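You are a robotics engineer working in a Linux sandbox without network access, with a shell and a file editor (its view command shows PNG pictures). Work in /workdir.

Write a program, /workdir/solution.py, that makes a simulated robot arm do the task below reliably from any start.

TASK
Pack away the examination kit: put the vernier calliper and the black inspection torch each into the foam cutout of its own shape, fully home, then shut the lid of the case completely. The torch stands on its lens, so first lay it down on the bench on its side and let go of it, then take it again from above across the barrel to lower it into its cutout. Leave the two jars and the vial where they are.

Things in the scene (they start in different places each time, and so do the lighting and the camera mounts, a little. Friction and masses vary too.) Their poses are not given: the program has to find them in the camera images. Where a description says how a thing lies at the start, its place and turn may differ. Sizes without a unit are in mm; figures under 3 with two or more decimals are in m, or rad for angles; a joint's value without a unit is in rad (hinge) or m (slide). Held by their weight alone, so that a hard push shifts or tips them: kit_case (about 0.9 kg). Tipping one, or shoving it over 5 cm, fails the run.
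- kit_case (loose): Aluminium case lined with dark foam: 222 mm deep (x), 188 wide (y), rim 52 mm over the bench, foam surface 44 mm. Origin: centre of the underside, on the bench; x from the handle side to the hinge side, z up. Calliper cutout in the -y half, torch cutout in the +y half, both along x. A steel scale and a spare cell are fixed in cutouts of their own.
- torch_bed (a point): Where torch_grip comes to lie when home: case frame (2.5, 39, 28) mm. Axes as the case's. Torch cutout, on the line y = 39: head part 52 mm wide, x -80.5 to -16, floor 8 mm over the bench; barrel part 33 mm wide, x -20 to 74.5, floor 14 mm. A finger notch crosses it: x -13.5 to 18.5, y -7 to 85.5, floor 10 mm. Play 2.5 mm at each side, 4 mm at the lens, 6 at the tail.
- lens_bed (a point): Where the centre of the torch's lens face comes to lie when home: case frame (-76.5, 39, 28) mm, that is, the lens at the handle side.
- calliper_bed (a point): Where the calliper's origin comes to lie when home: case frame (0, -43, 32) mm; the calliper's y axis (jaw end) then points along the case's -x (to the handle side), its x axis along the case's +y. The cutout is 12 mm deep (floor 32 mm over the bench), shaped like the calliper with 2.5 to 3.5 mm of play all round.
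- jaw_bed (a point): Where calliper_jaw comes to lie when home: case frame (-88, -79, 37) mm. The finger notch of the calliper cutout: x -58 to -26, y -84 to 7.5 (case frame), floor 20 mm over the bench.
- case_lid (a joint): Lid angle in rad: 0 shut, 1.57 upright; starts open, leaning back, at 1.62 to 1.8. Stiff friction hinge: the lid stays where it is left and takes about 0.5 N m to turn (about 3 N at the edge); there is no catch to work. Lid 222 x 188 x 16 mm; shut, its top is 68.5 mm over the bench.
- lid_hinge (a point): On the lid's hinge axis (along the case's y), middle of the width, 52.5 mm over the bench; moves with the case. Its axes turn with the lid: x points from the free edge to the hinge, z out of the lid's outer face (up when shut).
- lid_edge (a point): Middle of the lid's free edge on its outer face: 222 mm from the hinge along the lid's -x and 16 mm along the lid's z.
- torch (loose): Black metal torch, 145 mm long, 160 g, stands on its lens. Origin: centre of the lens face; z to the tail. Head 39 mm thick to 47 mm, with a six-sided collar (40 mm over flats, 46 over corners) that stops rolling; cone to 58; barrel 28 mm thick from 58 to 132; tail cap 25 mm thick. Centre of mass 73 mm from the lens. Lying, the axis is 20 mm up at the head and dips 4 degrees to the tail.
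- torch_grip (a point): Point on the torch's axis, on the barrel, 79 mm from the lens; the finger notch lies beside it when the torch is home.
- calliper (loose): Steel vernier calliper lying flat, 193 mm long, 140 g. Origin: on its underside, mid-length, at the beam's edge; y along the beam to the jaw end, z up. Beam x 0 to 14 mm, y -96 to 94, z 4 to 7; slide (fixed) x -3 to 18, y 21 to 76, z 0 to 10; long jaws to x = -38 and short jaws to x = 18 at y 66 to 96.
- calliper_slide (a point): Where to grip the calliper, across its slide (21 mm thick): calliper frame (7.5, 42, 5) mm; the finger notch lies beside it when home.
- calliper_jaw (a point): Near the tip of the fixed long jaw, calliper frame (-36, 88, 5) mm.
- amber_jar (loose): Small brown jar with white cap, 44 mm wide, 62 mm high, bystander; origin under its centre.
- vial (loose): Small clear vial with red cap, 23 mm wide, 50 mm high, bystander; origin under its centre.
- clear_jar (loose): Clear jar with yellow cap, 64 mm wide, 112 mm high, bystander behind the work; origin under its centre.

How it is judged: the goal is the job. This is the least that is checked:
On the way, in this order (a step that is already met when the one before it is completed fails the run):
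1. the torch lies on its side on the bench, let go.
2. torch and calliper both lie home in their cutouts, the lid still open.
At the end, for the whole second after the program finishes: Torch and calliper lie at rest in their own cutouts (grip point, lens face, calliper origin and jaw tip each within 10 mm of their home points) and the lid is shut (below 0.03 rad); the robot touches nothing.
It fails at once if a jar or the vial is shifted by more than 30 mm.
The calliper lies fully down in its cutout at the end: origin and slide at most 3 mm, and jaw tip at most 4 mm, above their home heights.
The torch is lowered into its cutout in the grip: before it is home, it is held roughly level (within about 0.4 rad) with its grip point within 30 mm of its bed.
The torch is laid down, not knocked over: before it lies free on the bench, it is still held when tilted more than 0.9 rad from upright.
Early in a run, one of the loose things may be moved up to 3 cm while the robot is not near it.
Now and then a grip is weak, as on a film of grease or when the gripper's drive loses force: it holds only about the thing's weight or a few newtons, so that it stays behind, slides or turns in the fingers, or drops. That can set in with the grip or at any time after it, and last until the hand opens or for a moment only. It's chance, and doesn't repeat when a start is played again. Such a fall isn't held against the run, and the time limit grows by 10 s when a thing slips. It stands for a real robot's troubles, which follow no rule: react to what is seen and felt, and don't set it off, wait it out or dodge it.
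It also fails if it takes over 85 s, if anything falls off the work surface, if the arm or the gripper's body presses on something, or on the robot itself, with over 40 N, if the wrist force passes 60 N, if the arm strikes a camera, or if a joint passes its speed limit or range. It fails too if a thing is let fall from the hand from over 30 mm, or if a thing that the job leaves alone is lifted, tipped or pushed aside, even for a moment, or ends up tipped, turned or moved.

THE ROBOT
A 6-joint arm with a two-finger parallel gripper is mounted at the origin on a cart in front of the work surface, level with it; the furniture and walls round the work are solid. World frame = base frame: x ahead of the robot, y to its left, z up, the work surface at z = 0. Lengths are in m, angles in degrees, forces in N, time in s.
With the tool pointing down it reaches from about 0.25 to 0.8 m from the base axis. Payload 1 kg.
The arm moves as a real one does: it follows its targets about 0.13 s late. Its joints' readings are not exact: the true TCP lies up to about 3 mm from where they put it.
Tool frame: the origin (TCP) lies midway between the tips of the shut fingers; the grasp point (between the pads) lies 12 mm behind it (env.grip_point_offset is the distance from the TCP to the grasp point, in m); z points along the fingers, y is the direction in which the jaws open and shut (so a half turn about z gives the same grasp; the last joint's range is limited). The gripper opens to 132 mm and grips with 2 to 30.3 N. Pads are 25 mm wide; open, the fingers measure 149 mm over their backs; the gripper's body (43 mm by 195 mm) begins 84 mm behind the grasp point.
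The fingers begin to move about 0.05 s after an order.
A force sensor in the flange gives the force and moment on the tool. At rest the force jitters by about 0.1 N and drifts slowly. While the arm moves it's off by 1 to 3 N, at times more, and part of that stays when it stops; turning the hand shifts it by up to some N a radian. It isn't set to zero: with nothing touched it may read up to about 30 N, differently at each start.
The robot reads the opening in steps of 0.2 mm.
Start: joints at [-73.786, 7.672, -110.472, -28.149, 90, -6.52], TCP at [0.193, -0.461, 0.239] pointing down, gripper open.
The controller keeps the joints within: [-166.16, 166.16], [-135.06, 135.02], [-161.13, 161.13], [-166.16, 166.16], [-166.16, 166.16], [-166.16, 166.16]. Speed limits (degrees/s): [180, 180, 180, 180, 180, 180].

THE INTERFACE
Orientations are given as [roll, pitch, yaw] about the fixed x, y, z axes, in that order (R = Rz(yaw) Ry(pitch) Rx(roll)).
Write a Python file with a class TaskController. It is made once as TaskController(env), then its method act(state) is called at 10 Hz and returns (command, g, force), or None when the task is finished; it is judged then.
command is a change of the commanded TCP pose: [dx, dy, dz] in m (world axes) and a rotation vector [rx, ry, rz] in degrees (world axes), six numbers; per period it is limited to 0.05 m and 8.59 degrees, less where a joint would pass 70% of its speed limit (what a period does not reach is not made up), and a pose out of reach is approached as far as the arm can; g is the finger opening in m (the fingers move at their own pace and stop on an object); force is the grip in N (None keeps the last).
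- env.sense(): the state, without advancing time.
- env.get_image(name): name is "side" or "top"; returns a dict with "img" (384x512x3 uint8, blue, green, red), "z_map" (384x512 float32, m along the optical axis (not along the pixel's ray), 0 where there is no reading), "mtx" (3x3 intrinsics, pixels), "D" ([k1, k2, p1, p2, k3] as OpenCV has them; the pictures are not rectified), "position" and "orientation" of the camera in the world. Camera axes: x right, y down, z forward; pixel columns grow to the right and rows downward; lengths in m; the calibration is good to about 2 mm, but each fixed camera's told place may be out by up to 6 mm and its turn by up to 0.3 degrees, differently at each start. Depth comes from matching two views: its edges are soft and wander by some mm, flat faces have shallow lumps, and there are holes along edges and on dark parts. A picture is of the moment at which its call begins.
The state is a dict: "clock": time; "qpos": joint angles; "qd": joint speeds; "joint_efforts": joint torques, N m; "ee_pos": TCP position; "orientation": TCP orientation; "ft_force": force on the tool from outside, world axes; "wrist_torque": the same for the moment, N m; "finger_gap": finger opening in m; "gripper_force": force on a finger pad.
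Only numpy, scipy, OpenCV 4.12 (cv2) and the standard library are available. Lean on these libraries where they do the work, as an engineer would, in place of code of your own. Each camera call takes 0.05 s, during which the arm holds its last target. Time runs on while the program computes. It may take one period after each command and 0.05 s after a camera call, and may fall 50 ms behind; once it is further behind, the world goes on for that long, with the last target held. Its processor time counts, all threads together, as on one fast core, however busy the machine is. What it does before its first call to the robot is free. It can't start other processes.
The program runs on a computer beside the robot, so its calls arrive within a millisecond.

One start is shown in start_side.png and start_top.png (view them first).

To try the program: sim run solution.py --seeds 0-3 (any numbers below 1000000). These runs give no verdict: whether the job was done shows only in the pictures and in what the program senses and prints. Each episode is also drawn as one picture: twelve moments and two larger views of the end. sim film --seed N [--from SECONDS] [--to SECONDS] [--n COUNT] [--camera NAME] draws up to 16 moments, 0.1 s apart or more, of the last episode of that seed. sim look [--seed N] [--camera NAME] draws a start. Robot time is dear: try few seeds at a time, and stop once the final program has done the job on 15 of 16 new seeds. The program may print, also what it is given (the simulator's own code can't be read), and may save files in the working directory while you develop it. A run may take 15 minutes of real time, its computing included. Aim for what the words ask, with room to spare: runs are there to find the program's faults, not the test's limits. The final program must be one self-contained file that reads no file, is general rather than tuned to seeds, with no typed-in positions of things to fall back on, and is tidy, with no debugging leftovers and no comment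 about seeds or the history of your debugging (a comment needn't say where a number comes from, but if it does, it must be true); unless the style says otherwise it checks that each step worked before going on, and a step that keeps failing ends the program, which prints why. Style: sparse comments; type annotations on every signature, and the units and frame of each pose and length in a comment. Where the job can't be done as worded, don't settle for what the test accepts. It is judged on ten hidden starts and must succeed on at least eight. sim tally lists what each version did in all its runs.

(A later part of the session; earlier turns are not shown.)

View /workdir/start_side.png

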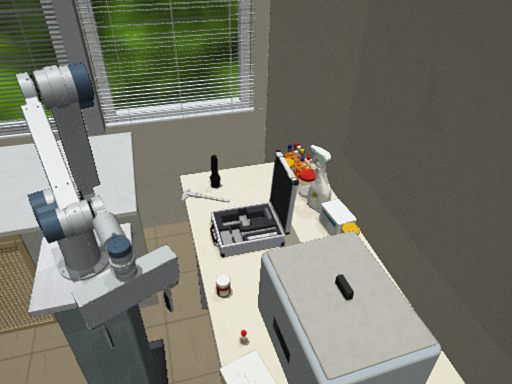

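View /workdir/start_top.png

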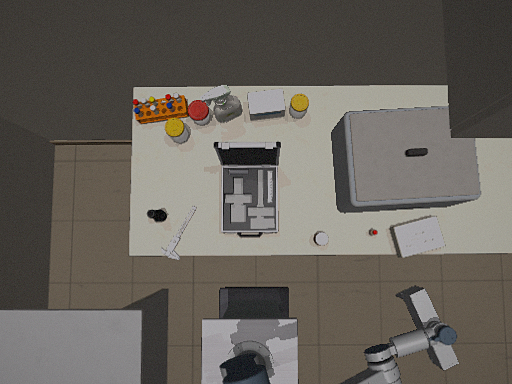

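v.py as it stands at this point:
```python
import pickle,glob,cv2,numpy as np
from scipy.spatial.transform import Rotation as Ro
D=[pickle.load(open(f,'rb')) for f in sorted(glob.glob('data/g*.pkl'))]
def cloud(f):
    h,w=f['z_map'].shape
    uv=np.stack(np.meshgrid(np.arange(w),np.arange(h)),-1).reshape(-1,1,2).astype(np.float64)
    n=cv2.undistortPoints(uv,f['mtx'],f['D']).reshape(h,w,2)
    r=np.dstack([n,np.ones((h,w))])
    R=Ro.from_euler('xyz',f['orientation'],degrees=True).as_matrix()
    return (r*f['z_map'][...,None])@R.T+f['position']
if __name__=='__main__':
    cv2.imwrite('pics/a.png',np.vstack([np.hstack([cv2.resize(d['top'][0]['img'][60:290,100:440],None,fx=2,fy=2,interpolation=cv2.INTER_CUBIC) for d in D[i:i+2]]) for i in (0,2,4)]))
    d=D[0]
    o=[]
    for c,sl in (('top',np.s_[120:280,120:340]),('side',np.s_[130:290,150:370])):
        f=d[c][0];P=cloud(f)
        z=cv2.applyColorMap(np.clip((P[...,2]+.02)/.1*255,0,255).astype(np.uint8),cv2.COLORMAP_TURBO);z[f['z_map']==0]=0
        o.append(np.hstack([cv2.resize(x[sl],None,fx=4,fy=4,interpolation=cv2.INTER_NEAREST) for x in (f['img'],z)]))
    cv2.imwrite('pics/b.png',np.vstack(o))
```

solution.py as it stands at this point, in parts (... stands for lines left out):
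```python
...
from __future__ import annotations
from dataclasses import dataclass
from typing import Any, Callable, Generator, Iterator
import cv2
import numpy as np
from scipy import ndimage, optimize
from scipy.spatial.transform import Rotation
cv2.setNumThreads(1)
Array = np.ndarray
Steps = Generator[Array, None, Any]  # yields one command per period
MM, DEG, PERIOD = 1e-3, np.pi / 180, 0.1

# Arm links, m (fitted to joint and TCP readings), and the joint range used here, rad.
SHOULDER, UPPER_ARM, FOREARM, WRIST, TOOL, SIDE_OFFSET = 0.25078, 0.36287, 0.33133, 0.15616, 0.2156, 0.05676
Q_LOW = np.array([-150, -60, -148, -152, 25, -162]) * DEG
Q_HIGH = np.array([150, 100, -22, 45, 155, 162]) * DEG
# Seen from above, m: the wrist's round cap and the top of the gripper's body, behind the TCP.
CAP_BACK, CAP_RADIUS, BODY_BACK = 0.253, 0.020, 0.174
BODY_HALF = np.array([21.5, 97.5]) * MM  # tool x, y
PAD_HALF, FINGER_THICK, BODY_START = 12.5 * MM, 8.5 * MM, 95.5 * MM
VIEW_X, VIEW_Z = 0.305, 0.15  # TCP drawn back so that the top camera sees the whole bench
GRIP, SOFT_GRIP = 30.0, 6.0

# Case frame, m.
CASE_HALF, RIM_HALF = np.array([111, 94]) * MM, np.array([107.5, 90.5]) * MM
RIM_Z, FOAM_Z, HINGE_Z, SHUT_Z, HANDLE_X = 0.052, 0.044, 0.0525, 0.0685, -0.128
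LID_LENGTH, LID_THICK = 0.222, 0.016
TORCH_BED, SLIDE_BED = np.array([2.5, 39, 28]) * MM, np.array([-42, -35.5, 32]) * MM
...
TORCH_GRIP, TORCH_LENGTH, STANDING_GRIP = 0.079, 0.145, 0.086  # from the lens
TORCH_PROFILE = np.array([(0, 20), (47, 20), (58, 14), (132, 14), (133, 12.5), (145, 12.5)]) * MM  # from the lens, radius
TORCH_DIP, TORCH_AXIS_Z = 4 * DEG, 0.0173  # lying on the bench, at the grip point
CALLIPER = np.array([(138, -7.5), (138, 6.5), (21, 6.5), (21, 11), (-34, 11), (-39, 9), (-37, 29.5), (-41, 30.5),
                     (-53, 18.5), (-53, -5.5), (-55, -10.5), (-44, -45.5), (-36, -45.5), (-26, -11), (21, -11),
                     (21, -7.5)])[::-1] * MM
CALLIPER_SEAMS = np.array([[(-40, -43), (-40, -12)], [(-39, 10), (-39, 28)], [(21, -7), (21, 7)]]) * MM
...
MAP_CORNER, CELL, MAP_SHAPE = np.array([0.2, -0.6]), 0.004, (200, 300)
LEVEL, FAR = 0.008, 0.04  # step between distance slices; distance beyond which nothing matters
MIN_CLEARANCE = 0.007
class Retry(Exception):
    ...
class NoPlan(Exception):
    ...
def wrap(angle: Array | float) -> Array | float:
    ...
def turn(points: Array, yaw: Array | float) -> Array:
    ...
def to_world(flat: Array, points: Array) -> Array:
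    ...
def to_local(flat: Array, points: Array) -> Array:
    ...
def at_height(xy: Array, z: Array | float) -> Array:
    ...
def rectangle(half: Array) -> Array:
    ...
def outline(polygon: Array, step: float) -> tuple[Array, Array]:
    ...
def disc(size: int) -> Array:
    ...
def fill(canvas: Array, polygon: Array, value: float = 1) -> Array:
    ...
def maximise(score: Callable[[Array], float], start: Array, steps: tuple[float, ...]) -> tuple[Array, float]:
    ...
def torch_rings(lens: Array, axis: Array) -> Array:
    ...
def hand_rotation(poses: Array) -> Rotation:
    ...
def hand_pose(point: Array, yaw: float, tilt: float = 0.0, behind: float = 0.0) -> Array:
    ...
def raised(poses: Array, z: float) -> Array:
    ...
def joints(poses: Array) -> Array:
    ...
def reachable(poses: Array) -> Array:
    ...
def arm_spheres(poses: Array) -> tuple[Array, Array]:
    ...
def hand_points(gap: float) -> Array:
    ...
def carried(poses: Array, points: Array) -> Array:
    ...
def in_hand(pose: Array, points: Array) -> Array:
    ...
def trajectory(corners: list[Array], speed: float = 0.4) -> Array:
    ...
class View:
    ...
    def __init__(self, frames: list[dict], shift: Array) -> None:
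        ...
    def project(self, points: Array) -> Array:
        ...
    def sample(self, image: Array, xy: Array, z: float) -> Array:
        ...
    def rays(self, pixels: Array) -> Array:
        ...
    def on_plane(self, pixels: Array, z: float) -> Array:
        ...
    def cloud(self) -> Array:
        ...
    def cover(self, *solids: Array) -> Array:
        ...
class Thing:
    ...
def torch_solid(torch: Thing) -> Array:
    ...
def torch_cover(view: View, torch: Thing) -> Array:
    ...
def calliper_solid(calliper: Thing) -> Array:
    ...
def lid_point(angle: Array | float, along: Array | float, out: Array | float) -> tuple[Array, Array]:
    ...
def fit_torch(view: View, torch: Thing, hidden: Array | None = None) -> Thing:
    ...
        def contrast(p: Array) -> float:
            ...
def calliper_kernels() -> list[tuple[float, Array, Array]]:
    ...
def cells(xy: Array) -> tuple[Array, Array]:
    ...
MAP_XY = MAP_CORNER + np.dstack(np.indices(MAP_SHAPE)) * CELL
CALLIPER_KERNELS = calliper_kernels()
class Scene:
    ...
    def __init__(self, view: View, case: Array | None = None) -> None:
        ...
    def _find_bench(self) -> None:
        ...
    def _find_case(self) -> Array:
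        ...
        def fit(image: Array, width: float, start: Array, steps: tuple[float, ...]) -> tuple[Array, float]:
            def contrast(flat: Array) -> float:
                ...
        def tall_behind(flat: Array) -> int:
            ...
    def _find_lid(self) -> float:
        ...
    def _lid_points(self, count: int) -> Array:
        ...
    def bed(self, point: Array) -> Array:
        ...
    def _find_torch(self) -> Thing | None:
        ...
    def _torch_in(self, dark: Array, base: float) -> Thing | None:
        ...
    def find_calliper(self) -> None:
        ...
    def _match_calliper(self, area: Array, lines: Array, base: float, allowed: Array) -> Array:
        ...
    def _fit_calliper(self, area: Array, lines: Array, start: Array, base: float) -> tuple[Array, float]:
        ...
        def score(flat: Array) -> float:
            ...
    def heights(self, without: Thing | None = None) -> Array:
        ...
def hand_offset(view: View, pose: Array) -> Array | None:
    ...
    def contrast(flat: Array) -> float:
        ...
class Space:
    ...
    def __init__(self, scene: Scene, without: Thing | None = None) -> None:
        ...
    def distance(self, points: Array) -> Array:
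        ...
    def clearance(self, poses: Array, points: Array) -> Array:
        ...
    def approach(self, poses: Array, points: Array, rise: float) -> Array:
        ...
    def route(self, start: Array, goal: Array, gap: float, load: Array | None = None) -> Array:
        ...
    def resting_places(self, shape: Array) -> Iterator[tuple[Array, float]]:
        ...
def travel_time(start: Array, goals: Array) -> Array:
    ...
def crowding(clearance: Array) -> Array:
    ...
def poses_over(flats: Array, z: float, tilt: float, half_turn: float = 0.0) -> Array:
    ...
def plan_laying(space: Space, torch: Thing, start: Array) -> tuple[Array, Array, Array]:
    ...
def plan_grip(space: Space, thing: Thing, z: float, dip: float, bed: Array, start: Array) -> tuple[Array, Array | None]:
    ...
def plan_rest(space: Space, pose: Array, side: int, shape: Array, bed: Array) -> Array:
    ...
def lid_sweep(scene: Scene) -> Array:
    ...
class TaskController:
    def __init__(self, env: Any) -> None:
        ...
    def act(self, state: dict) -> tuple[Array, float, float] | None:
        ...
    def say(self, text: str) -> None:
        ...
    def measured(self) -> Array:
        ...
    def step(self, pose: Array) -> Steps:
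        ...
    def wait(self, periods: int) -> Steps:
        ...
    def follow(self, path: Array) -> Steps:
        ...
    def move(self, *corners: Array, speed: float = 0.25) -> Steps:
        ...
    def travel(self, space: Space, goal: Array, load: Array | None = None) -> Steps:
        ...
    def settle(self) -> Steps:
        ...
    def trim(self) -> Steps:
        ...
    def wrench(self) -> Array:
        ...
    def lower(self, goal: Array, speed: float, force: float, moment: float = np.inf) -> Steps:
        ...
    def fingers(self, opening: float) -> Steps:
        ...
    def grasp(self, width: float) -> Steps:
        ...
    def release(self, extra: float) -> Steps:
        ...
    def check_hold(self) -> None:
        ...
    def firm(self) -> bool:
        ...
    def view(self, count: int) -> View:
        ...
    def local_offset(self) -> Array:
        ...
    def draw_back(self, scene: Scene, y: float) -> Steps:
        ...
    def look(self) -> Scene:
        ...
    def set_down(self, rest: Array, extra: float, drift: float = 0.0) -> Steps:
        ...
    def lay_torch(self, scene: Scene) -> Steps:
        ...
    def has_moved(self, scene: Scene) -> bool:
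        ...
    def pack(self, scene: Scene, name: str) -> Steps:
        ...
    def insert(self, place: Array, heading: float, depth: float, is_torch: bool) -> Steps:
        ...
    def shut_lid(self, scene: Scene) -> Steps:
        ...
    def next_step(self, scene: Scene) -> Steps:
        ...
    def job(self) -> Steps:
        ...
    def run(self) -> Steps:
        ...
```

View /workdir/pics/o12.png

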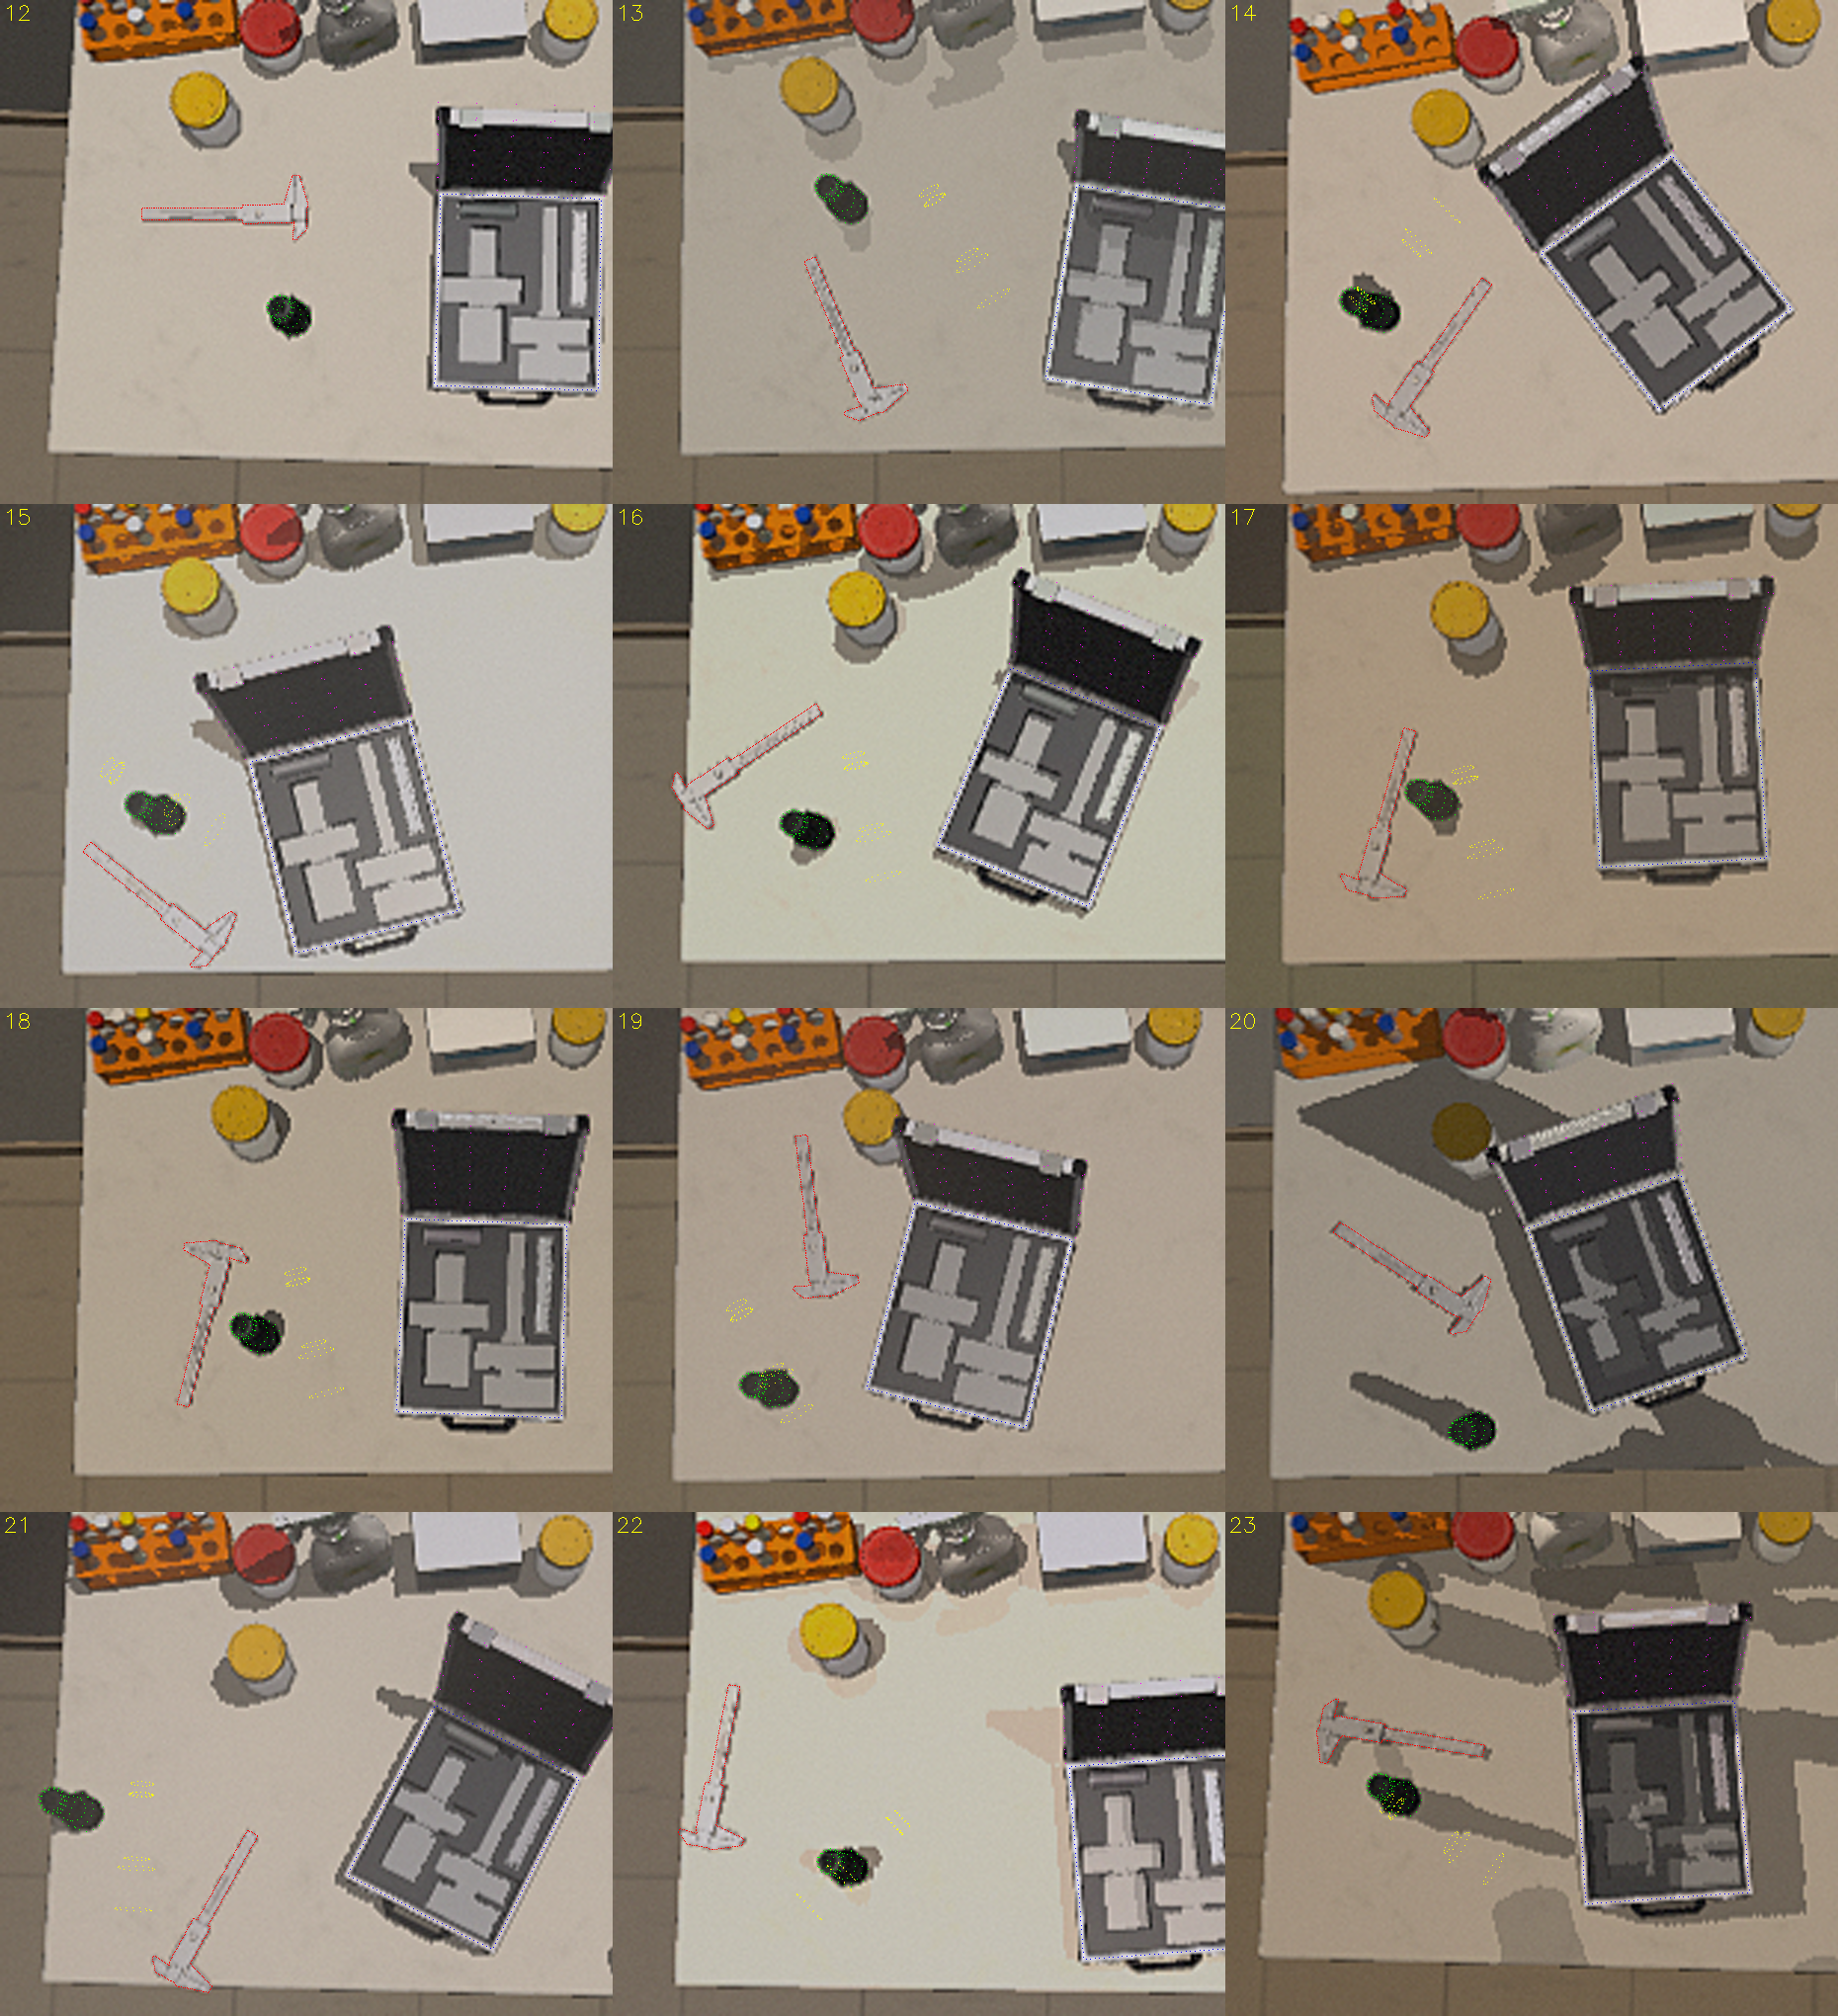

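```bash
cd /workdir; sed -i 's/VIEW_X, VIEW_Z = 0.305, 0.15/VIEW_X, VIEW_Z = 0.31, 0.18/; s/\[-150, -60, -148,/[-150, -60, -150,/' solution.py; OMP_NUM_THREADS=1 python3 off.py | grep -c NOPLAN
cat > wrap.txt <<'E'

import pickle as _p, time as _t
_TC=TaskController
class TaskController(_TC):
    def __init__(s,env):
        super().__init__(env); s.rec=[]; s.log=[]; s.key=f'{_t.time():.4f}'; print('KEY',s.key)
    def view(s,count):
        v=super().view(count); s.rec.append((s.state['clock'],s.measured(),s.shift.copy(),v.frames)); return v
    def act(s,state):
        try: r=super().act(state)
        except Exception:
            _p.dump((s.rec,s.log),open(f'data/r{s.key}.pkl','wb')); raise
        s.log.append((state,s.pose.copy()))
        if r is None: _p.dump((s.rec,s.log),open(f'data/r{s.key}.pkl','wb'))
        return r
E
cat > dev.sh <<'E'
cat solution.py wrap.txt $2 > dev.py; sim run dev.py --seeds $1 > out.txt; cat out.txt >> all.txt; grep -v KEY out.txt
python3 - <<'P'
import re,os
for s,k in re.findall(r'seed (\d+): (?:(?!seed \d+:).)*?KEY ([\d.]+)',open('out.txt').read(),re.S):
    if os.path.exists(f'data/r{k}.pkl'): os.rename(f'data/r{k}.pkl',f'data/run{s}.pkl')
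P
E
bash dev.sh 0
```

```text
0
seed 0: ran (52.68 s, 2.83 s of it while the program computed)
  peaks (forces smoothed over 0.04 s; joint_speed as a share of its limit): {'wrist_N': 42.82, 'joint_speed': 0.55}
  printed:
      2.6 s: trim [ 0.   1.8 -1.1] [-0.01  0.13  0.12]
       hand cap [4.4 2.2] r 19.8 body [3.79 1.86 0.16] q 0.84
      2.7 s: case [ 0.5066 -0.0502  0.2473] lid 1.76 torch Thing(flat=array([0.59387965, 0.33745893, 0.        ]), base=0.0, standing=True, home=False) cal Thing(flat=array([0.47271413, 0.23830978, 4.95942272]), base=0.0, standing=False, home=False) 0.107
      2.7 s: lay [0.597 0.343 0.08  1.047 0.785] [ 0.582  0.257  0.011  1.309 -0.855]
      5.0 s: moved? 48 0
      6.5 s: grasp 23.4 29.5
      7.0 s: the fingers closed to 23 mm
      9.5 s: case [ 0.5066 -0.0502  0.2472] lid 1.77 torch Thing(flat=array([0.60395668, 0.35124773, 0.        ]), base=0.0, standing=True, home=False) cal Thing(flat=array([0.47270668, 0.23812088, 4.95960308]), base=0.0, standing=False, home=False) 0.107
      9.5 s: lay [0.607 0.357 0.08  1.047 0.785] [ 0.582  0.257  0.011  1.309 -0.855]
     11.7 s: moved? 29 3
     13.2 s: grasp 27.2 30.0
     17.0 s: touch z 10.5 cmd 7.4 [-1.75  0.52  7.77 -1.14  0.6  -0.42]
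     19.9 s: case [ 0.5066 -0.0502  0.2474] lid 1.76 torch Thing(flat=array([0.57721125, 0.25780582, 1.28681967]), base=0.0, standing=False, home=False) cal Thing(flat=array([0.47269036, 0.23818293, 4.95929128]), base=0.0, standing=False, home=False) 0.107
     19.9 s: grip [ 0.577  0.258  0.007  1.287 -0.07 ] [ 0.49944528 -0.01178288  0.06        0.24737935  0.        ]
     22.1 s: trim [ 1.1 -2.7 -1.1] [-0.03  0.12 -0.2 ]
       hand cap [ 0.6 -1.4] r 20.0 body [-0.42 -1.61 -0.24] q 0.87
     23.9 s: grasp 27.2 30.0
     26.1 s: trim [-0.7 -0.2  1.8] [-0.08 -0.15 -0.12]
       hand cap [ 0.2 -1.3] r 19.5 body [-1.03 -1.92 -0.11] q 0.88
     28.6 s: touch z 23.0 cmd 19.4 [ 2.    0.94  2.54  0.14 -0.07 -0.04]
     28.8 s: insert 0 short 5.3
     30.9 s: case [ 0.5066 -0.0502  0.2478] lid 1.77 torch Thing(flat=array([ 0.50603133, -0.01078742,  0.25703407]), base=np.float64(0.010700000000000001), standing=False, home=True) cal Thing(flat=array([0.47270644, 0.23818904, 4.9596244 ]), base=0.0, standing=False, home=False) 0.108
     30.9 s: grip [ 4.730e-01  2.380e-01  1.000e-03 -1.324e+00  0.000e+00] [ 0.47460913 -0.09491048  0.06        0.24783722  0.        ]
     33.1 s: trim [-0.4  4.  -1.5] [0.07 0.01 0.33]
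       hand cap [-0.   0.5] r 19.9 body [-1.    0.44 -0.82] q 0.89
     34.7 s: touch z 0.9 cmd -1.0 [-19.8   -8.13  25.74  -1.44   3.21  -0.07]
     35.2 s: grasp 21.7 30.0
     38.1 s: trim [ 0.  -2.8  0.8] [-0.    0.01 -0.17]
       hand cap [-0.6 -2. ] r 19.2 body [-1.77 -1.59 -0.05] q 0.89
     40.4 s: touch z 33.0 cmd 31.0 [-1.58  0.54  5.69  0.06  0.28 -0.01]
     40.5 s: insert 0 short -1.1
     42.5 s: case [ 0.5066 -0.0502  0.2474] lid 1.77 torch Thing(flat=array([ 0.50600643, -0.01077891,  0.25253619]), base=np.float64(0.010700000000000001), standing=False, home=True) cal None 0.024
     50.0 s: touch z 69.4 cmd 67.0 [-5.66  0.31 12.12  0.04  1.07  0.04]
     50.2 s: bump [  7.5  -1.6 -13.4]
     51.2 s: lid 0.004 True
     51.2 s: the kit is packed and the lid is shut
seed 0 drawn, picture: /workdir/pics/film_38_0.png
1 run
```

View /workdir/pics/film_38_0.png

```bash
cd /workdir; cat > lg.py <<'E'
import pickle,sys,numpy as np
np.set_printoptions(suppress=True,linewidth=200)
rec,log=pickle.load(open(f'data/run{sys.argv[1]}.pkl','rb'))
for a,b in zip(sys.argv[2::2],sys.argv[3::2]):
  print()
  for st,p in log:
    if float(a)<=st['clock']<=float(b): print('%.2f'%st['clock'],(p[:3]*1e3).round(1),((st['ee_pos']-p[:3])*1e3).round(1),st['ft_force'].round(1),st['wrist_torque'].round(2),'%.1f %.1f'%(st['finger_gap']*1e3,st['gripper_force']),'%.1f'%abs(st['qd']).max())
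E
python3 lg.py 0 4.8 7 21.2 24 32.4 36 37.5 41
cat > rv.py <<'E'
import pickle,sys,numpy as np,cv2
rec,log=pickle.load(open(f'data/run{sys.argv[1]}.pkl','rb'))
T=[]
for t,p,sh,fr in rec:
    im=cv2.resize(fr[0]['img'][115:275,110:330],None,fx=2,fy=2,interpolation=cv2.INTER_CUBIC);cv2.putText(im,'%.1f'%t,(3,20),0,.7,(0,255,255));T.append(im)
while len(T)%4: T.append(T[0]*0)
cv2.imwrite('pics/a.png',np.vstack([np.hstack(T[i:i+4]) for i in range(0,len(T),4)]))
E
python3 rv.py 0
```

View /workdir/pics/a.png

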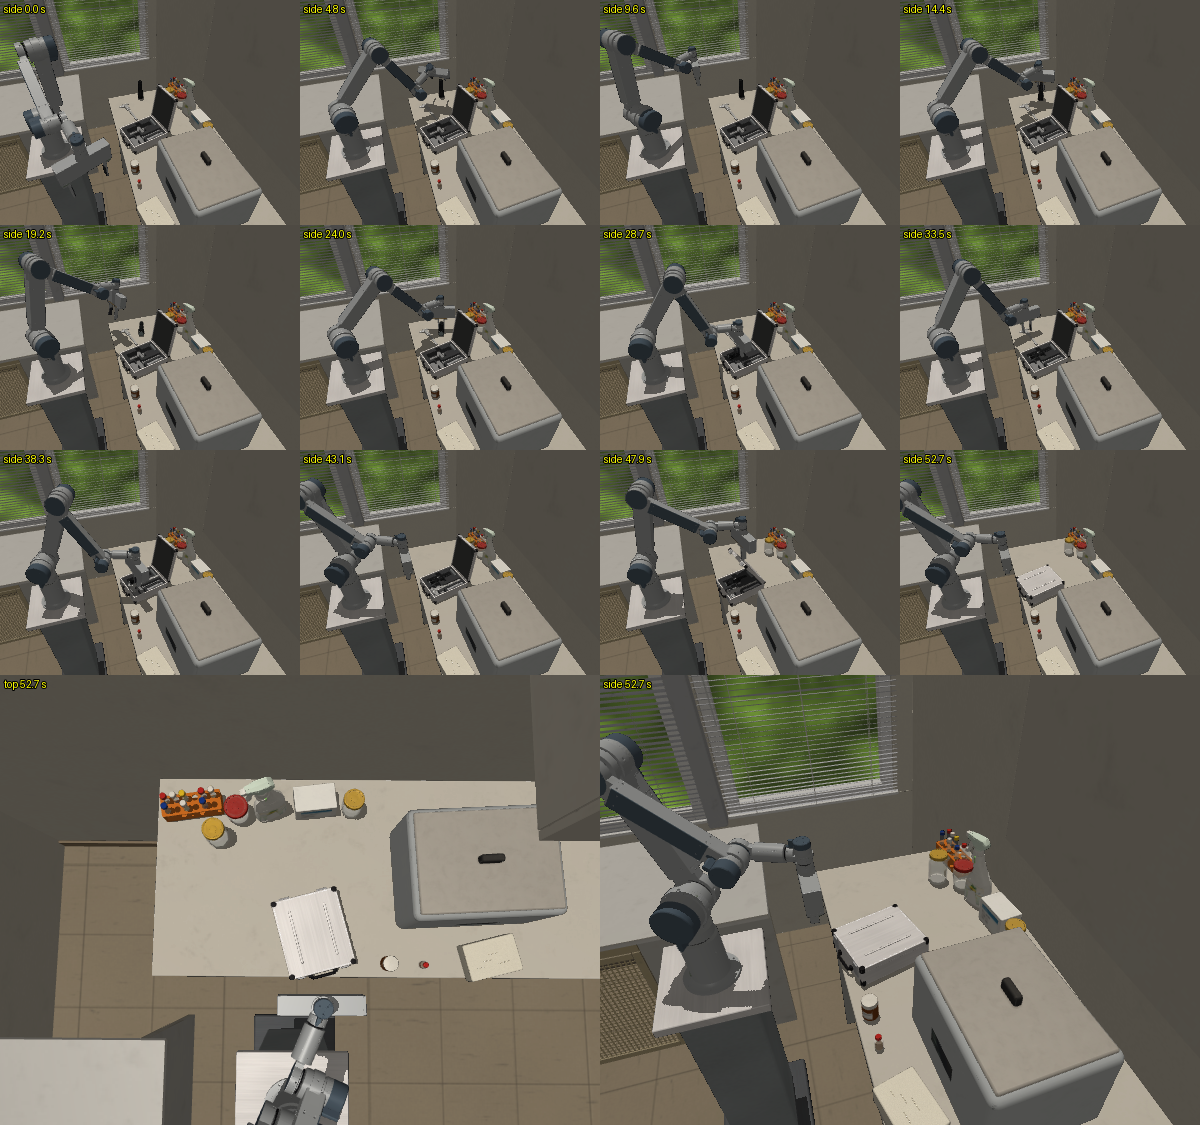

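```text

4.88 [597.1 343.  167.6] [-3.3  3.3 -1. ] [ -2.7  -2.  -12.3] [-0.71  0.31  0.06] 90.0 0.0 9.4
4.97 [597.1 343.  157.1] [-1.8  3.5 10.4] [ -3.2  -1.9 -12.6] [-0.72  0.33  0.08] 90.0 0.0 2.9
5.12 [597.1 343.  145.1] [-0.9  2.8 21.8] [ -3.9  -1.9 -11.8] [-0.69  0.31  0.07] 90.0 0.0 5.3
5.22 [597.1 343.  130.1] [-0.2  2.3 29.8] [ -1.9  -2.1 -11. ] [-0.67  0.29  0.05] 90.0 0.0 14.4
5.33 [597.1 343.  115.1] [-0.1  1.8 32.2] [ -3.2  -1.4 -12.6] [-0.71  0.33  0.08] 90.0 0.0 19.0
5.42 [597.1 343.  100.5] [-0.1  1.5 32.2] [ -3.   -1.9 -11.9] [-0.71  0.31  0.06] 90.0 0.0 20.9
5.53 [597.1 343.   89.1] [-0.1  1.4 28.5] [ -2.9  -2.3 -10.7] [-0.7   0.31  0.06] 90.0 0.0 21.3
5.62 [597.1 343.   82.2] [-0.2  1.4 20.8] [ -3.   -1.3 -12.1] [-0.73  0.32  0.06] 90.0 0.0 19.7
5.72 [597.1 343.   79.6] [-0.4  1.3 11.2] [ -1.9  -2.3 -10.9] [-0.7   0.31  0.05] 90.0 0.0 14.7
5.83 [597.1 343.   79.6] [-0.3  1.2  3.5] [ -2.7  -1.9 -12. ] [-0.72  0.33  0.07] 90.0 0.0 8.1
5.92 [597.1 343.   79.6] [-0.1  1.2  0.5] [ -2.3  -2.  -11.5] [-0.72  0.32  0.06] 90.0 0.0 2.6
6.03 [597.1 343.   79.6] [0.2 1.3 0.2] [ -2.7  -1.5 -11.5] [-0.7   0.32  0.06] 90.0 0.0 0.7
6.12 [597.1 343.   79.6] [0.3 1.3 0.5] [ -2.7  -1.4 -11.9] [-0.71  0.32  0.07] 84.8 0.0 0.2
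6.22 [597.1 343.   79.6] [0.4 1.3 0.5] [ -2.8  -1.6 -12.3] [-0.71  0.32  0.06] 63.7 0.0 0.1
6.33 [597.1 343.   79.6] [0.3 1.3 0.5] [ -2.8  -1.8 -11.8] [-0.71  0.32  0.07] 40.1 0.0 0.4
6.42 [597.1 343.   79.6] [0.3 1.3 0.3] [ -3.4  -2.  -11.7] [-0.62  0.42  0.12] 23.9 29.6 0.4
6.53 [597.1 343.   79.6] [0.3 1.3 0.2] [ -3.   -1.7 -11.1] [-0.58  0.34  0.08] 23.4 29.5 0.1
6.62 [597.1 343.   79.6] [0.2 1.3 0.1] [ -3.1  -1.4 -11.5] [-0.7   0.3   0.05] 28.7 0.1 0.9
6.72 [597.1 343.   79.6] [ 0.2  1.3 -0. ] [ -2.4  -1.6 -11.5] [-0.7   0.32  0.07] 47.7 0.0 0.1
6.83 [597.1 343.   79.6] [ 0.2  1.3 -0. ] [ -2.6  -1.3 -11.6] [-0.7   0.32  0.07] 52.8 0.0 0.1
6.92 [597.1 343.   79.6] [ 0.2  1.3 -0. ] [ -2.8  -1.1 -12. ] [-0.7   0.32  0.07] 53.4 0.0 0.0

21.25 [522.  257.7  82.4] [-67.5   3.8  31. ] [-2.8 -1.4 -7.9] [-0.12  0.11  0.04] 60.0 0.0 89.9
21.35 [547.2 257.8  70.8] [-64.2   4.   29.7] [-4.3 -2.9 -7.7] [-0.15  0.11  0.04] 60.0 0.0 88.9
21.45 [565.2 257.8  62.5] [-53.4   4.5  25.8] [-4.2 -3.5 -8.2] [-0.15  0.08  0.06] 60.0 0.0 83.4
21.55 [574.7 257.8  58.2] [-37.6   4.6  18.4] [-4.9 -2.4 -8.3] [-0.17  0.02  0.05] 60.0 0.0 68.6
21.65 [577.2 257.8  57. ] [-20.7   4.5  10.2] [-3.1 -2.7 -8.2] [-0.19  0.02  0.06] 60.0 0.0 46.9
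21.75 [577.2 257.8  57. ] [-9.   4.4  4.5] [-2.4 -2.5 -8.7] [-0.16 -0.02  0.05] 60.0 0.0 24.4
21.85 [577.2 257.8  57. ] [-4.   4.2  2.1] [-2.1 -4.5 -7.8] [-0.19  0.02  0.05] 60.0 0.0 9.6
21.95 [577.2 257.8  57. ] [-2.1  3.6  1.4] [-3.3 -4.2 -8.5] [-0.19  0.04  0.05] 60.0 0.0 3.0
22.05 [577.2 257.8  57. ] [-1.1  2.7  1.1] [-3.5 -4.2 -8. ] [-0.18  0.04  0.05] 60.0 0.0 1.1
22.15 [577.2 258.1  48.6] [-0.3  1.4  9. ] [-3.4 -3.9 -8.7] [-0.18  0.03  0.05] 60.0 0.0 1.6
22.35 [577.2 258.4  39. ] [ 1.3 -2.  16.1] [-3.2 -3.4 -7.9] [-0.17  0.04  0.05] 60.0 0.0 4.3
22.45 [577.2 258.8  28.2] [ 1.9 -4.1 20.8] [-2.9 -3.8 -7.6] [-0.17  0.02  0.05] 60.0 0.0 10.4
22.55 [577.1 259.1  20.4] [ 2.2 -5.4 18.9] [-3.2 -5.1 -9. ] [-0.19  0.01  0.05] 60.0 0.0 13.1
22.65 [577.1 259.3  16.2] [ 1.8 -4.5 12.7] [-3.5 -4.7 -7.9] [-0.16  0.01  0.05] 60.0 0.0 12.5
22.75 [577.1 259.3  15. ] [ 1.2 -3.1  5.6] [-2.9 -3.8 -8.1] [-0.13  0.    0.05] 60.0 0.0 8.7
22.85 [577.1 259.3  15. ] [ 1.  -2.1  0.8] [-2.7 -4.  -8.3] [-0.13  0.02  0.05] 60.0 0.0 4.2
22.95 [577.1 259.3  15. ] [ 1.1 -1.7 -0.9] [-3.1 -4.3 -8. ] [-0.14  0.01  0.05] 60.0 0.0 1.0
23.05 [577.1 259.3  12.3] [ 1.4 -1.6  1.7] [-3.3 -5.1 -7.4] [-0.15  0.02  0.05] 60.0 0.0 0.3
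23.15 [577.1 259.3   9.7] [ 1.6 -1.5  4.3] [-2.9 -4.7 -8. ] [-0.15  0.    0.05] 60.0 0.0 1.7
23.25 [577.1 259.3   7. ] [ 1.6 -1.5  5.1] [-3.1 -4.5 -7.6] [-0.14  0.02  0.05] 60.0 0.0 3.1
23.35 [577.1 259.3   7. ] [ 1.3 -1.5  2.1] [-2.6 -4.1 -8.1] [-0.12  0.    0.05] 60.0 0.0 3.5
23.45 [577.1 259.3   7. ] [ 1.1 -1.6 -0.6] [-3.3 -4.2 -7.9] [-0.13  0.02  0.04] 60.0 0.0 2.1
23.55 [577.1 259.3   7. ] [ 1.1 -1.6 -1.4] [-2.8 -4.3 -7.6] [-0.13  0.02  0.05] 60.0 0.0 0.6
23.65 [577.1 259.3   7. ] [ 1.3 -1.5 -1.3] [-3.1 -5.2 -7.9] [-0.15  0.02  0.05] 54.8 0.0 0.2
23.75 [577.1 259.3   7. ] [ 1.3 -1.5 -1.3] [-3.5 -4.6 -8. ] [-0.15  0.01  0.05] 33.7 0.0 0.1
23.85 [577.1 259.3   7. ] [ 1.4 -1.6 -1.3] [-2.7 -4.8 -8. ] [-0.19 -0.01  0.03] 27.2 30.0 0.1
23.95 [577.1 259.3  15.4] [ 1.4 -1.5 -9.7] [-2.6 -4.9 -8. ] [-0.2  -0.01  0.03] 27.2 30.0 0.0

32.48 [461.9 221.7  39.2] [-33.6 -56.2  32. ] [ 1.5  6.6 -6.1] [0.15 0.03 0.04] 46.0 0.0 98.4
32.58 [469.7 233.6  32. ] [-25.6 -44.5  24.8] [ 2.3  5.8 -8.1] [ 0.18 -0.02  0.04] 46.0 0.0 87.2
32.68 [472.7 238.2  29.2] [-15.4 -28.8  15.1] [ 3.1  6.  -8.2] [ 0.22 -0.05  0.04] 46.0 0.0 65.0
32.78 [472.7 238.2  29.2] [ -6.1 -14.8   6.8] [ 3.2  5.2 -7.8] [ 0.21 -0.03  0.04] 46.0 0.0 38.3
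32.88 [472.7 238.2  29.2] [-1.4 -7.7  2.8] [ 4.1  4.8 -8.7] [ 0.21 -0.06  0.05] 46.0 0.0 15.7
32.98 [472.7 238.2  29.2] [-0.1 -5.3  1.6] [ 3.4  4.9 -8. ] [ 0.17 -0.05  0.05] 46.0 0.0 4.8
33.08 [472.7 238.2  29.2] [ 0.4 -4.   1.5] [ 3.7  4.9 -8. ] [ 0.17 -0.05  0.05] 46.0 0.0 1.3
33.18 [472.8 238.1  23.6] [ 0.5 -2.5  6.7] [ 4.2  4.9 -7.5] [ 0.16 -0.06  0.05] 46.0 0.0 2.3
33.38 [473.  237.9  18. ] [-0.5  1.7  9.4] [ 3.2  5.2 -8.3] [ 0.19 -0.04  0.05] 46.0 0.0 4.0
33.48 [473.1 237.8  12.8] [-0.3  2.2 10.9] [ 3.4  5.9 -8.2] [ 0.19 -0.03  0.05] 46.0 0.0 8.2
33.58 [473.2 237.7  10. ] [-0.4  2.3  8. ] [ 3.2  4.7 -8.4] [ 0.17 -0.03  0.04] 46.0 0.0 8.9
33.68 [473.2 237.7   9.2] [-0.5  2.3  3.5] [ 3.8  4.8 -8. ] [ 0.18 -0.05  0.05] 46.0 0.0 7.0
33.78 [473.2 237.7   9.2] [-0.5  2.4  0.2] [ 3.4  4.8 -8.5] [ 0.18 -0.04  0.05] 46.0 0.0 3.5
33.88 [473.2 237.7   9.2] [-0.3  2.5 -0.9] [ 3.3  4.5 -7.9] [ 0.16 -0.04  0.05] 46.0 0.0 1.3
33.98 [473.2 237.7   7.7] [-0.   2.6  0.5] [ 3.4  4.7 -8. ] [ 0.16 -0.04  0.04] 46.0 0.0 0.4
34.08 [473.2 237.7   6.3] [0.2 2.7 2. ] [ 3.7  4.8 -7.9] [ 0.17 -0.03  0.05] 46.0 0.0 1.4
34.18 [473.2 237.7   4.8] [0.2 2.7 2.4] [ 3.3  5.1 -8.3] [ 0.18 -0.04  0.05] 46.0 0.0 2.2
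34.28 [473.2 237.7   3.4] [0.  2.7 2.3] [ 3.3  5.  -8. ] [ 0.17 -0.05  0.05] 46.0 0.0 2.5
34.38 [473.2 237.7   1.9] [-0.   2.7  2.2] [ 3.6  4.4 -8.1] [ 0.16 -0.06  0.05] 46.0 0.0 2.3
34.48 [473.2 237.7   0.5] [-0.   2.7  2.2] [ 3.6  4.9 -8. ] [ 0.16 -0.04  0.05] 46.0 0.0 2.3
34.58 [473.2 237.7  -1. ] [-0.   2.7  2.2] [ 3.5  4.7 -8.2] [ 0.18 -0.05  0.05] 46.0 0.0 2.3
34.68 [473.2 237.7   0.9] [0.2 2.8 0. ] [-16.3  -3.4  17.7] [-1.27  3.16 -0.03] 45.8 12.6 1.4
34.78 [473.2 237.7   2.1] [ 0.3  2.8 -1.3] [-22.6  -6.1  24.5] [-1.77  4.24 -0.05] 45.8 16.2 0.0
34.88 [473.2 237.7   2.1] [ 0.3  2.8 -1.3] [-22.7  -5.8  24.3] [-1.76  4.19 -0.05] 45.8 16.1 0.0
34.98 [473.2 237.7   2.1] [ 0.9  3.1 -1.1] [ 3.8  5.6 -7. ] [ 0.25 -0.28  0.06] 40.7 0.8 1.9
35.08 [473.2 237.7   2.1] [ 1.   3.  -1.1] [ 4.4  4.6 -6.9] [ 0.21 -0.24  0.19] 21.7 30.1 1.3
35.18 [473.2 237.7  10.5] [ 0.9  3.  -9.5] [ 4.9  6.1 -5.9] [ 0.32 -0.37  0.06] 21.7 30.0 0.1
35.28 [473.2 237.7  18.9] [  0.4   2.8 -17.9] [ 4.8  6.1 -7.7] [ 0.34 -0.45  0.05] 21.7 30.0 9.9
35.38 [473.2 237.7  26.7] [ -0.5   2.5 -21.5] [  3.9   5.1 -10.8] [ 0.2  -0.04  0.04] 21.7 29.9 12.2
35.48 [473.2 237.7  30.9] [  0.8   3.  -15.9] [  3.1   4.3 -10.2] [ 0.2  -0.06  0.04] 21.7 29.9 14.5
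35.58 [473.2 237.7  32.1] [ 0.9  3.  -8.5] [ 4.   4.2 -9.9] [ 0.19 -0.04  0.04] 21.7 29.9 11.1
35.68 [473.2 237.7  32.1] [ 0.8  3.  -3.2] [  3.5   4.8 -10.3] [ 0.21 -0.04  0.04] 21.7 29.9 5.4
35.78 [473.2 237.7  48.3] [  0.5   2.9 -17.6] [  3.2   4.6 -10.3] [ 0.19 -0.03  0.05] 21.7 29.9 1.9
35.88 [473.1 235.   64.5] [ -0.7   5.1 -32.6] [  3.1   4.5 -11.3] [ 0.2  -0.03  0.04] 21.7 29.9 13.5
35.98 [472.8 225.6  79.6] [ -0.8  13.9 -37.1] [  3.7   5.  -10.5] [ 0.21 -0.04  0.05] 21.7 29.9 22.6

37.58 [463.  -97.9  75.1] [-1.9  8.7  8.7] [ -3.9   0.7 -10.9] [-0.09  0.16  0.04] 21.7 29.9 26.5
37.68 [463.  -97.9  74. ] [-2.2  4.4  5.6] [-4.7  1.1 -9.9] [-0.06  0.19  0.05] 21.7 29.9 10.1
37.78 [463.  -97.9  74. ] [-1.6  3.4  1.9] [ -4.    1.1 -10.2] [-0.05  0.17  0.04] 21.7 29.9 5.9
37.88 [463.  -97.9  74. ] [-0.9  3.1 -0.2] [-4.7  1.3 -9.9] [-0.04  0.16  0.04] 21.7 29.9 2.6
37.98 [463.  -97.9  74. ] [-0.4  3.  -0.7] [ -3.9   1.3 -10.4] [-0.04  0.16  0.04] 21.7 29.9 0.8
38.08 [463.  -97.9  74. ] [-0.   2.8 -0.8] [ -4.4   1.7 -10.1] [-0.03  0.17  0.05] 21.7 29.9 0.3
38.18 [466.2 -96.7  67.9] [-3.1  1.1  5.3] [ -4.1   1.3 -10. ] [-0.03  0.16  0.04] 21.7 29.9 1.5
38.38 [469.7 -95.4  61.4] [-5.8 -2.9 11.9] [-3.8  1.3 -9.1] [-0.    0.16  0.04] 21.7 29.9 4.7
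38.48 [473.1 -94.1  55.1] [-7.3 -4.8 14. ] [-4.2  2.  -9.7] [-0.03  0.17  0.04] 21.7 29.9 12.4
38.58 [475.1 -93.4  51.4] [-6.4 -5.2 11.1] [ -4.6   1.4 -10.1] [-0.05  0.16  0.04] 21.7 29.9 14.2
38.68 [475.8 -93.1  50.1] [-4.1 -3.6  5.9] [ -3.1   1.5 -10.1] [-0.02  0.13  0.03] 21.7 29.9 11.5
38.78 [475.8 -93.1  50.1] [-1.8 -1.9  1.6] [ -3.4   0.8 -10.4] [-0.05  0.15  0.04] 21.7 29.9 6.3
38.88 [475.8 -93.1  50.1] [-0.5 -1.  -0.1] [ -4.2   0.8 -10.2] [-0.05  0.15  0.04] 21.7 29.9 1.9
38.98 [475.8 -93.1  50.1] [ 0.  -0.7 -0.2] [ -3.5   2.1 -10.1] [-0.02  0.15  0.04] 21.7 29.9 0.5
39.08 [475.8 -93.1  48.6] [ 0.2 -0.6  1.4] [ -3.9   1.8 -10. ] [-0.02  0.17  0.04] 21.7 29.9 0.1
39.18 [475.8 -93.1  47.2] [ 0.4 -0.6  2.8] [-4.5  1.9 -9.8] [-0.03  0.17  0.04] 21.7 29.9 1.4
39.28 [475.8 -93.1  45.7] [ 0.4 -0.6  3.2] [-4.4  1.2 -9.9] [-0.05  0.16  0.04] 21.7 29.9 2.5
39.38 [475.8 -93.1  44.2] [ 0.4 -0.6  3.1] [ -3.7   1.7 -10. ] [-0.02  0.16  0.04] 21.7 29.9 2.7
39.48 [475.8 -93.1  42.8] [ 0.4 -0.6  3.1] [ -4.3   1.4 -10. ] [-0.04  0.17  0.05] 21.7 29.9 2.7
39.58 [475.8 -93.1  41.3] [ 0.5 -0.6  3.1] [-4.2  1.6 -9.9] [-0.03  0.15  0.04] 21.7 29.9 2.7
39.68 [475.8 -93.1  39.8] [ 0.6 -0.6  3.2] [-4.1  1.9 -9.2] [-0.02  0.17  0.04] 21.7 29.9 2.7
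39.78 [475.8 -93.1  38.4] [ 0.6 -0.6  3.2] [-4.2  1.1 -9.9] [-0.03  0.15  0.04] 21.7 29.9 2.5
39.88 [475.8 -93.1  36.9] [ 0.7 -0.6  3.2] [-3.9  1.5 -9.9] [-0.02  0.15  0.04] 21.7 29.9 2.7
39.98 [475.8 -93.1  35.4] [ 0.7 -0.7  3.3] [ -3.8   1.6 -10.5] [-0.03  0.16  0.04] 21.7 29.9 2.7
40.08 [475.8 -93.1  34. ] [ 0.7 -0.7  3.3] [ -4.4   1.1 -10.7] [-0.04  0.16  0.04] 21.7 29.9 2.6
40.18 [475.8 -93.1  32.5] [ 0.7 -0.7  3.3] [ -3.6   1.7 -10.4] [-0.03  0.16  0.04] 21.7 29.9 2.6
40.28 [475.8 -93.1  31. ] [ 0.7 -0.7  3.3] [-4.1  1.7 -9.6] [-0.04  0.17  0.04] 21.7 29.9 2.6
40.38 [475.8 -93.1  33. ] [ 0.9 -0.8  0. ] [-5.7  2.2 -4.3] [0.03 0.44 0.03] 21.7 29.9 4.5
40.48 [475.8 -93.1  33. ] [ 1.6 -1.  -0. ] [-6.6  2.4  0.2] [0.08 0.57 0.02] 21.7 29.9 0.1
40.58 [475.8 -93.1  33. ] [ 1.4 -0.9 -0.3] [-4.2  2.1 -8.5] [0.   0.14 0.04] 26.9 0.0 1.2
40.68 [475.8 -93.1  33. ] [ 0.9 -0.8 -0.6] [-3.9  1.  -7.9] [-0.02  0.15  0.04] 36.4 0.0 1.3
40.78 [475.8 -93.1  33. ] [ 0.7 -0.7 -0.8] [-4.1  1.6 -8.4] [-0.03  0.15  0.04] 37.4 0.0 0.6
40.88 [475.8 -93.1  46.7] [  0.5  -0.7 -14.6] [-4.5  2.  -7.9] [-0.02  0.16  0.04] 37.7 0.0 0.4
40.98 [475.8 -93.1  60.4] [ -0.5  -0.4 -27.9] [-4.1  0.9 -9.8] [-0.04  0.13  0.05] 37.7 0.0 12.8
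```

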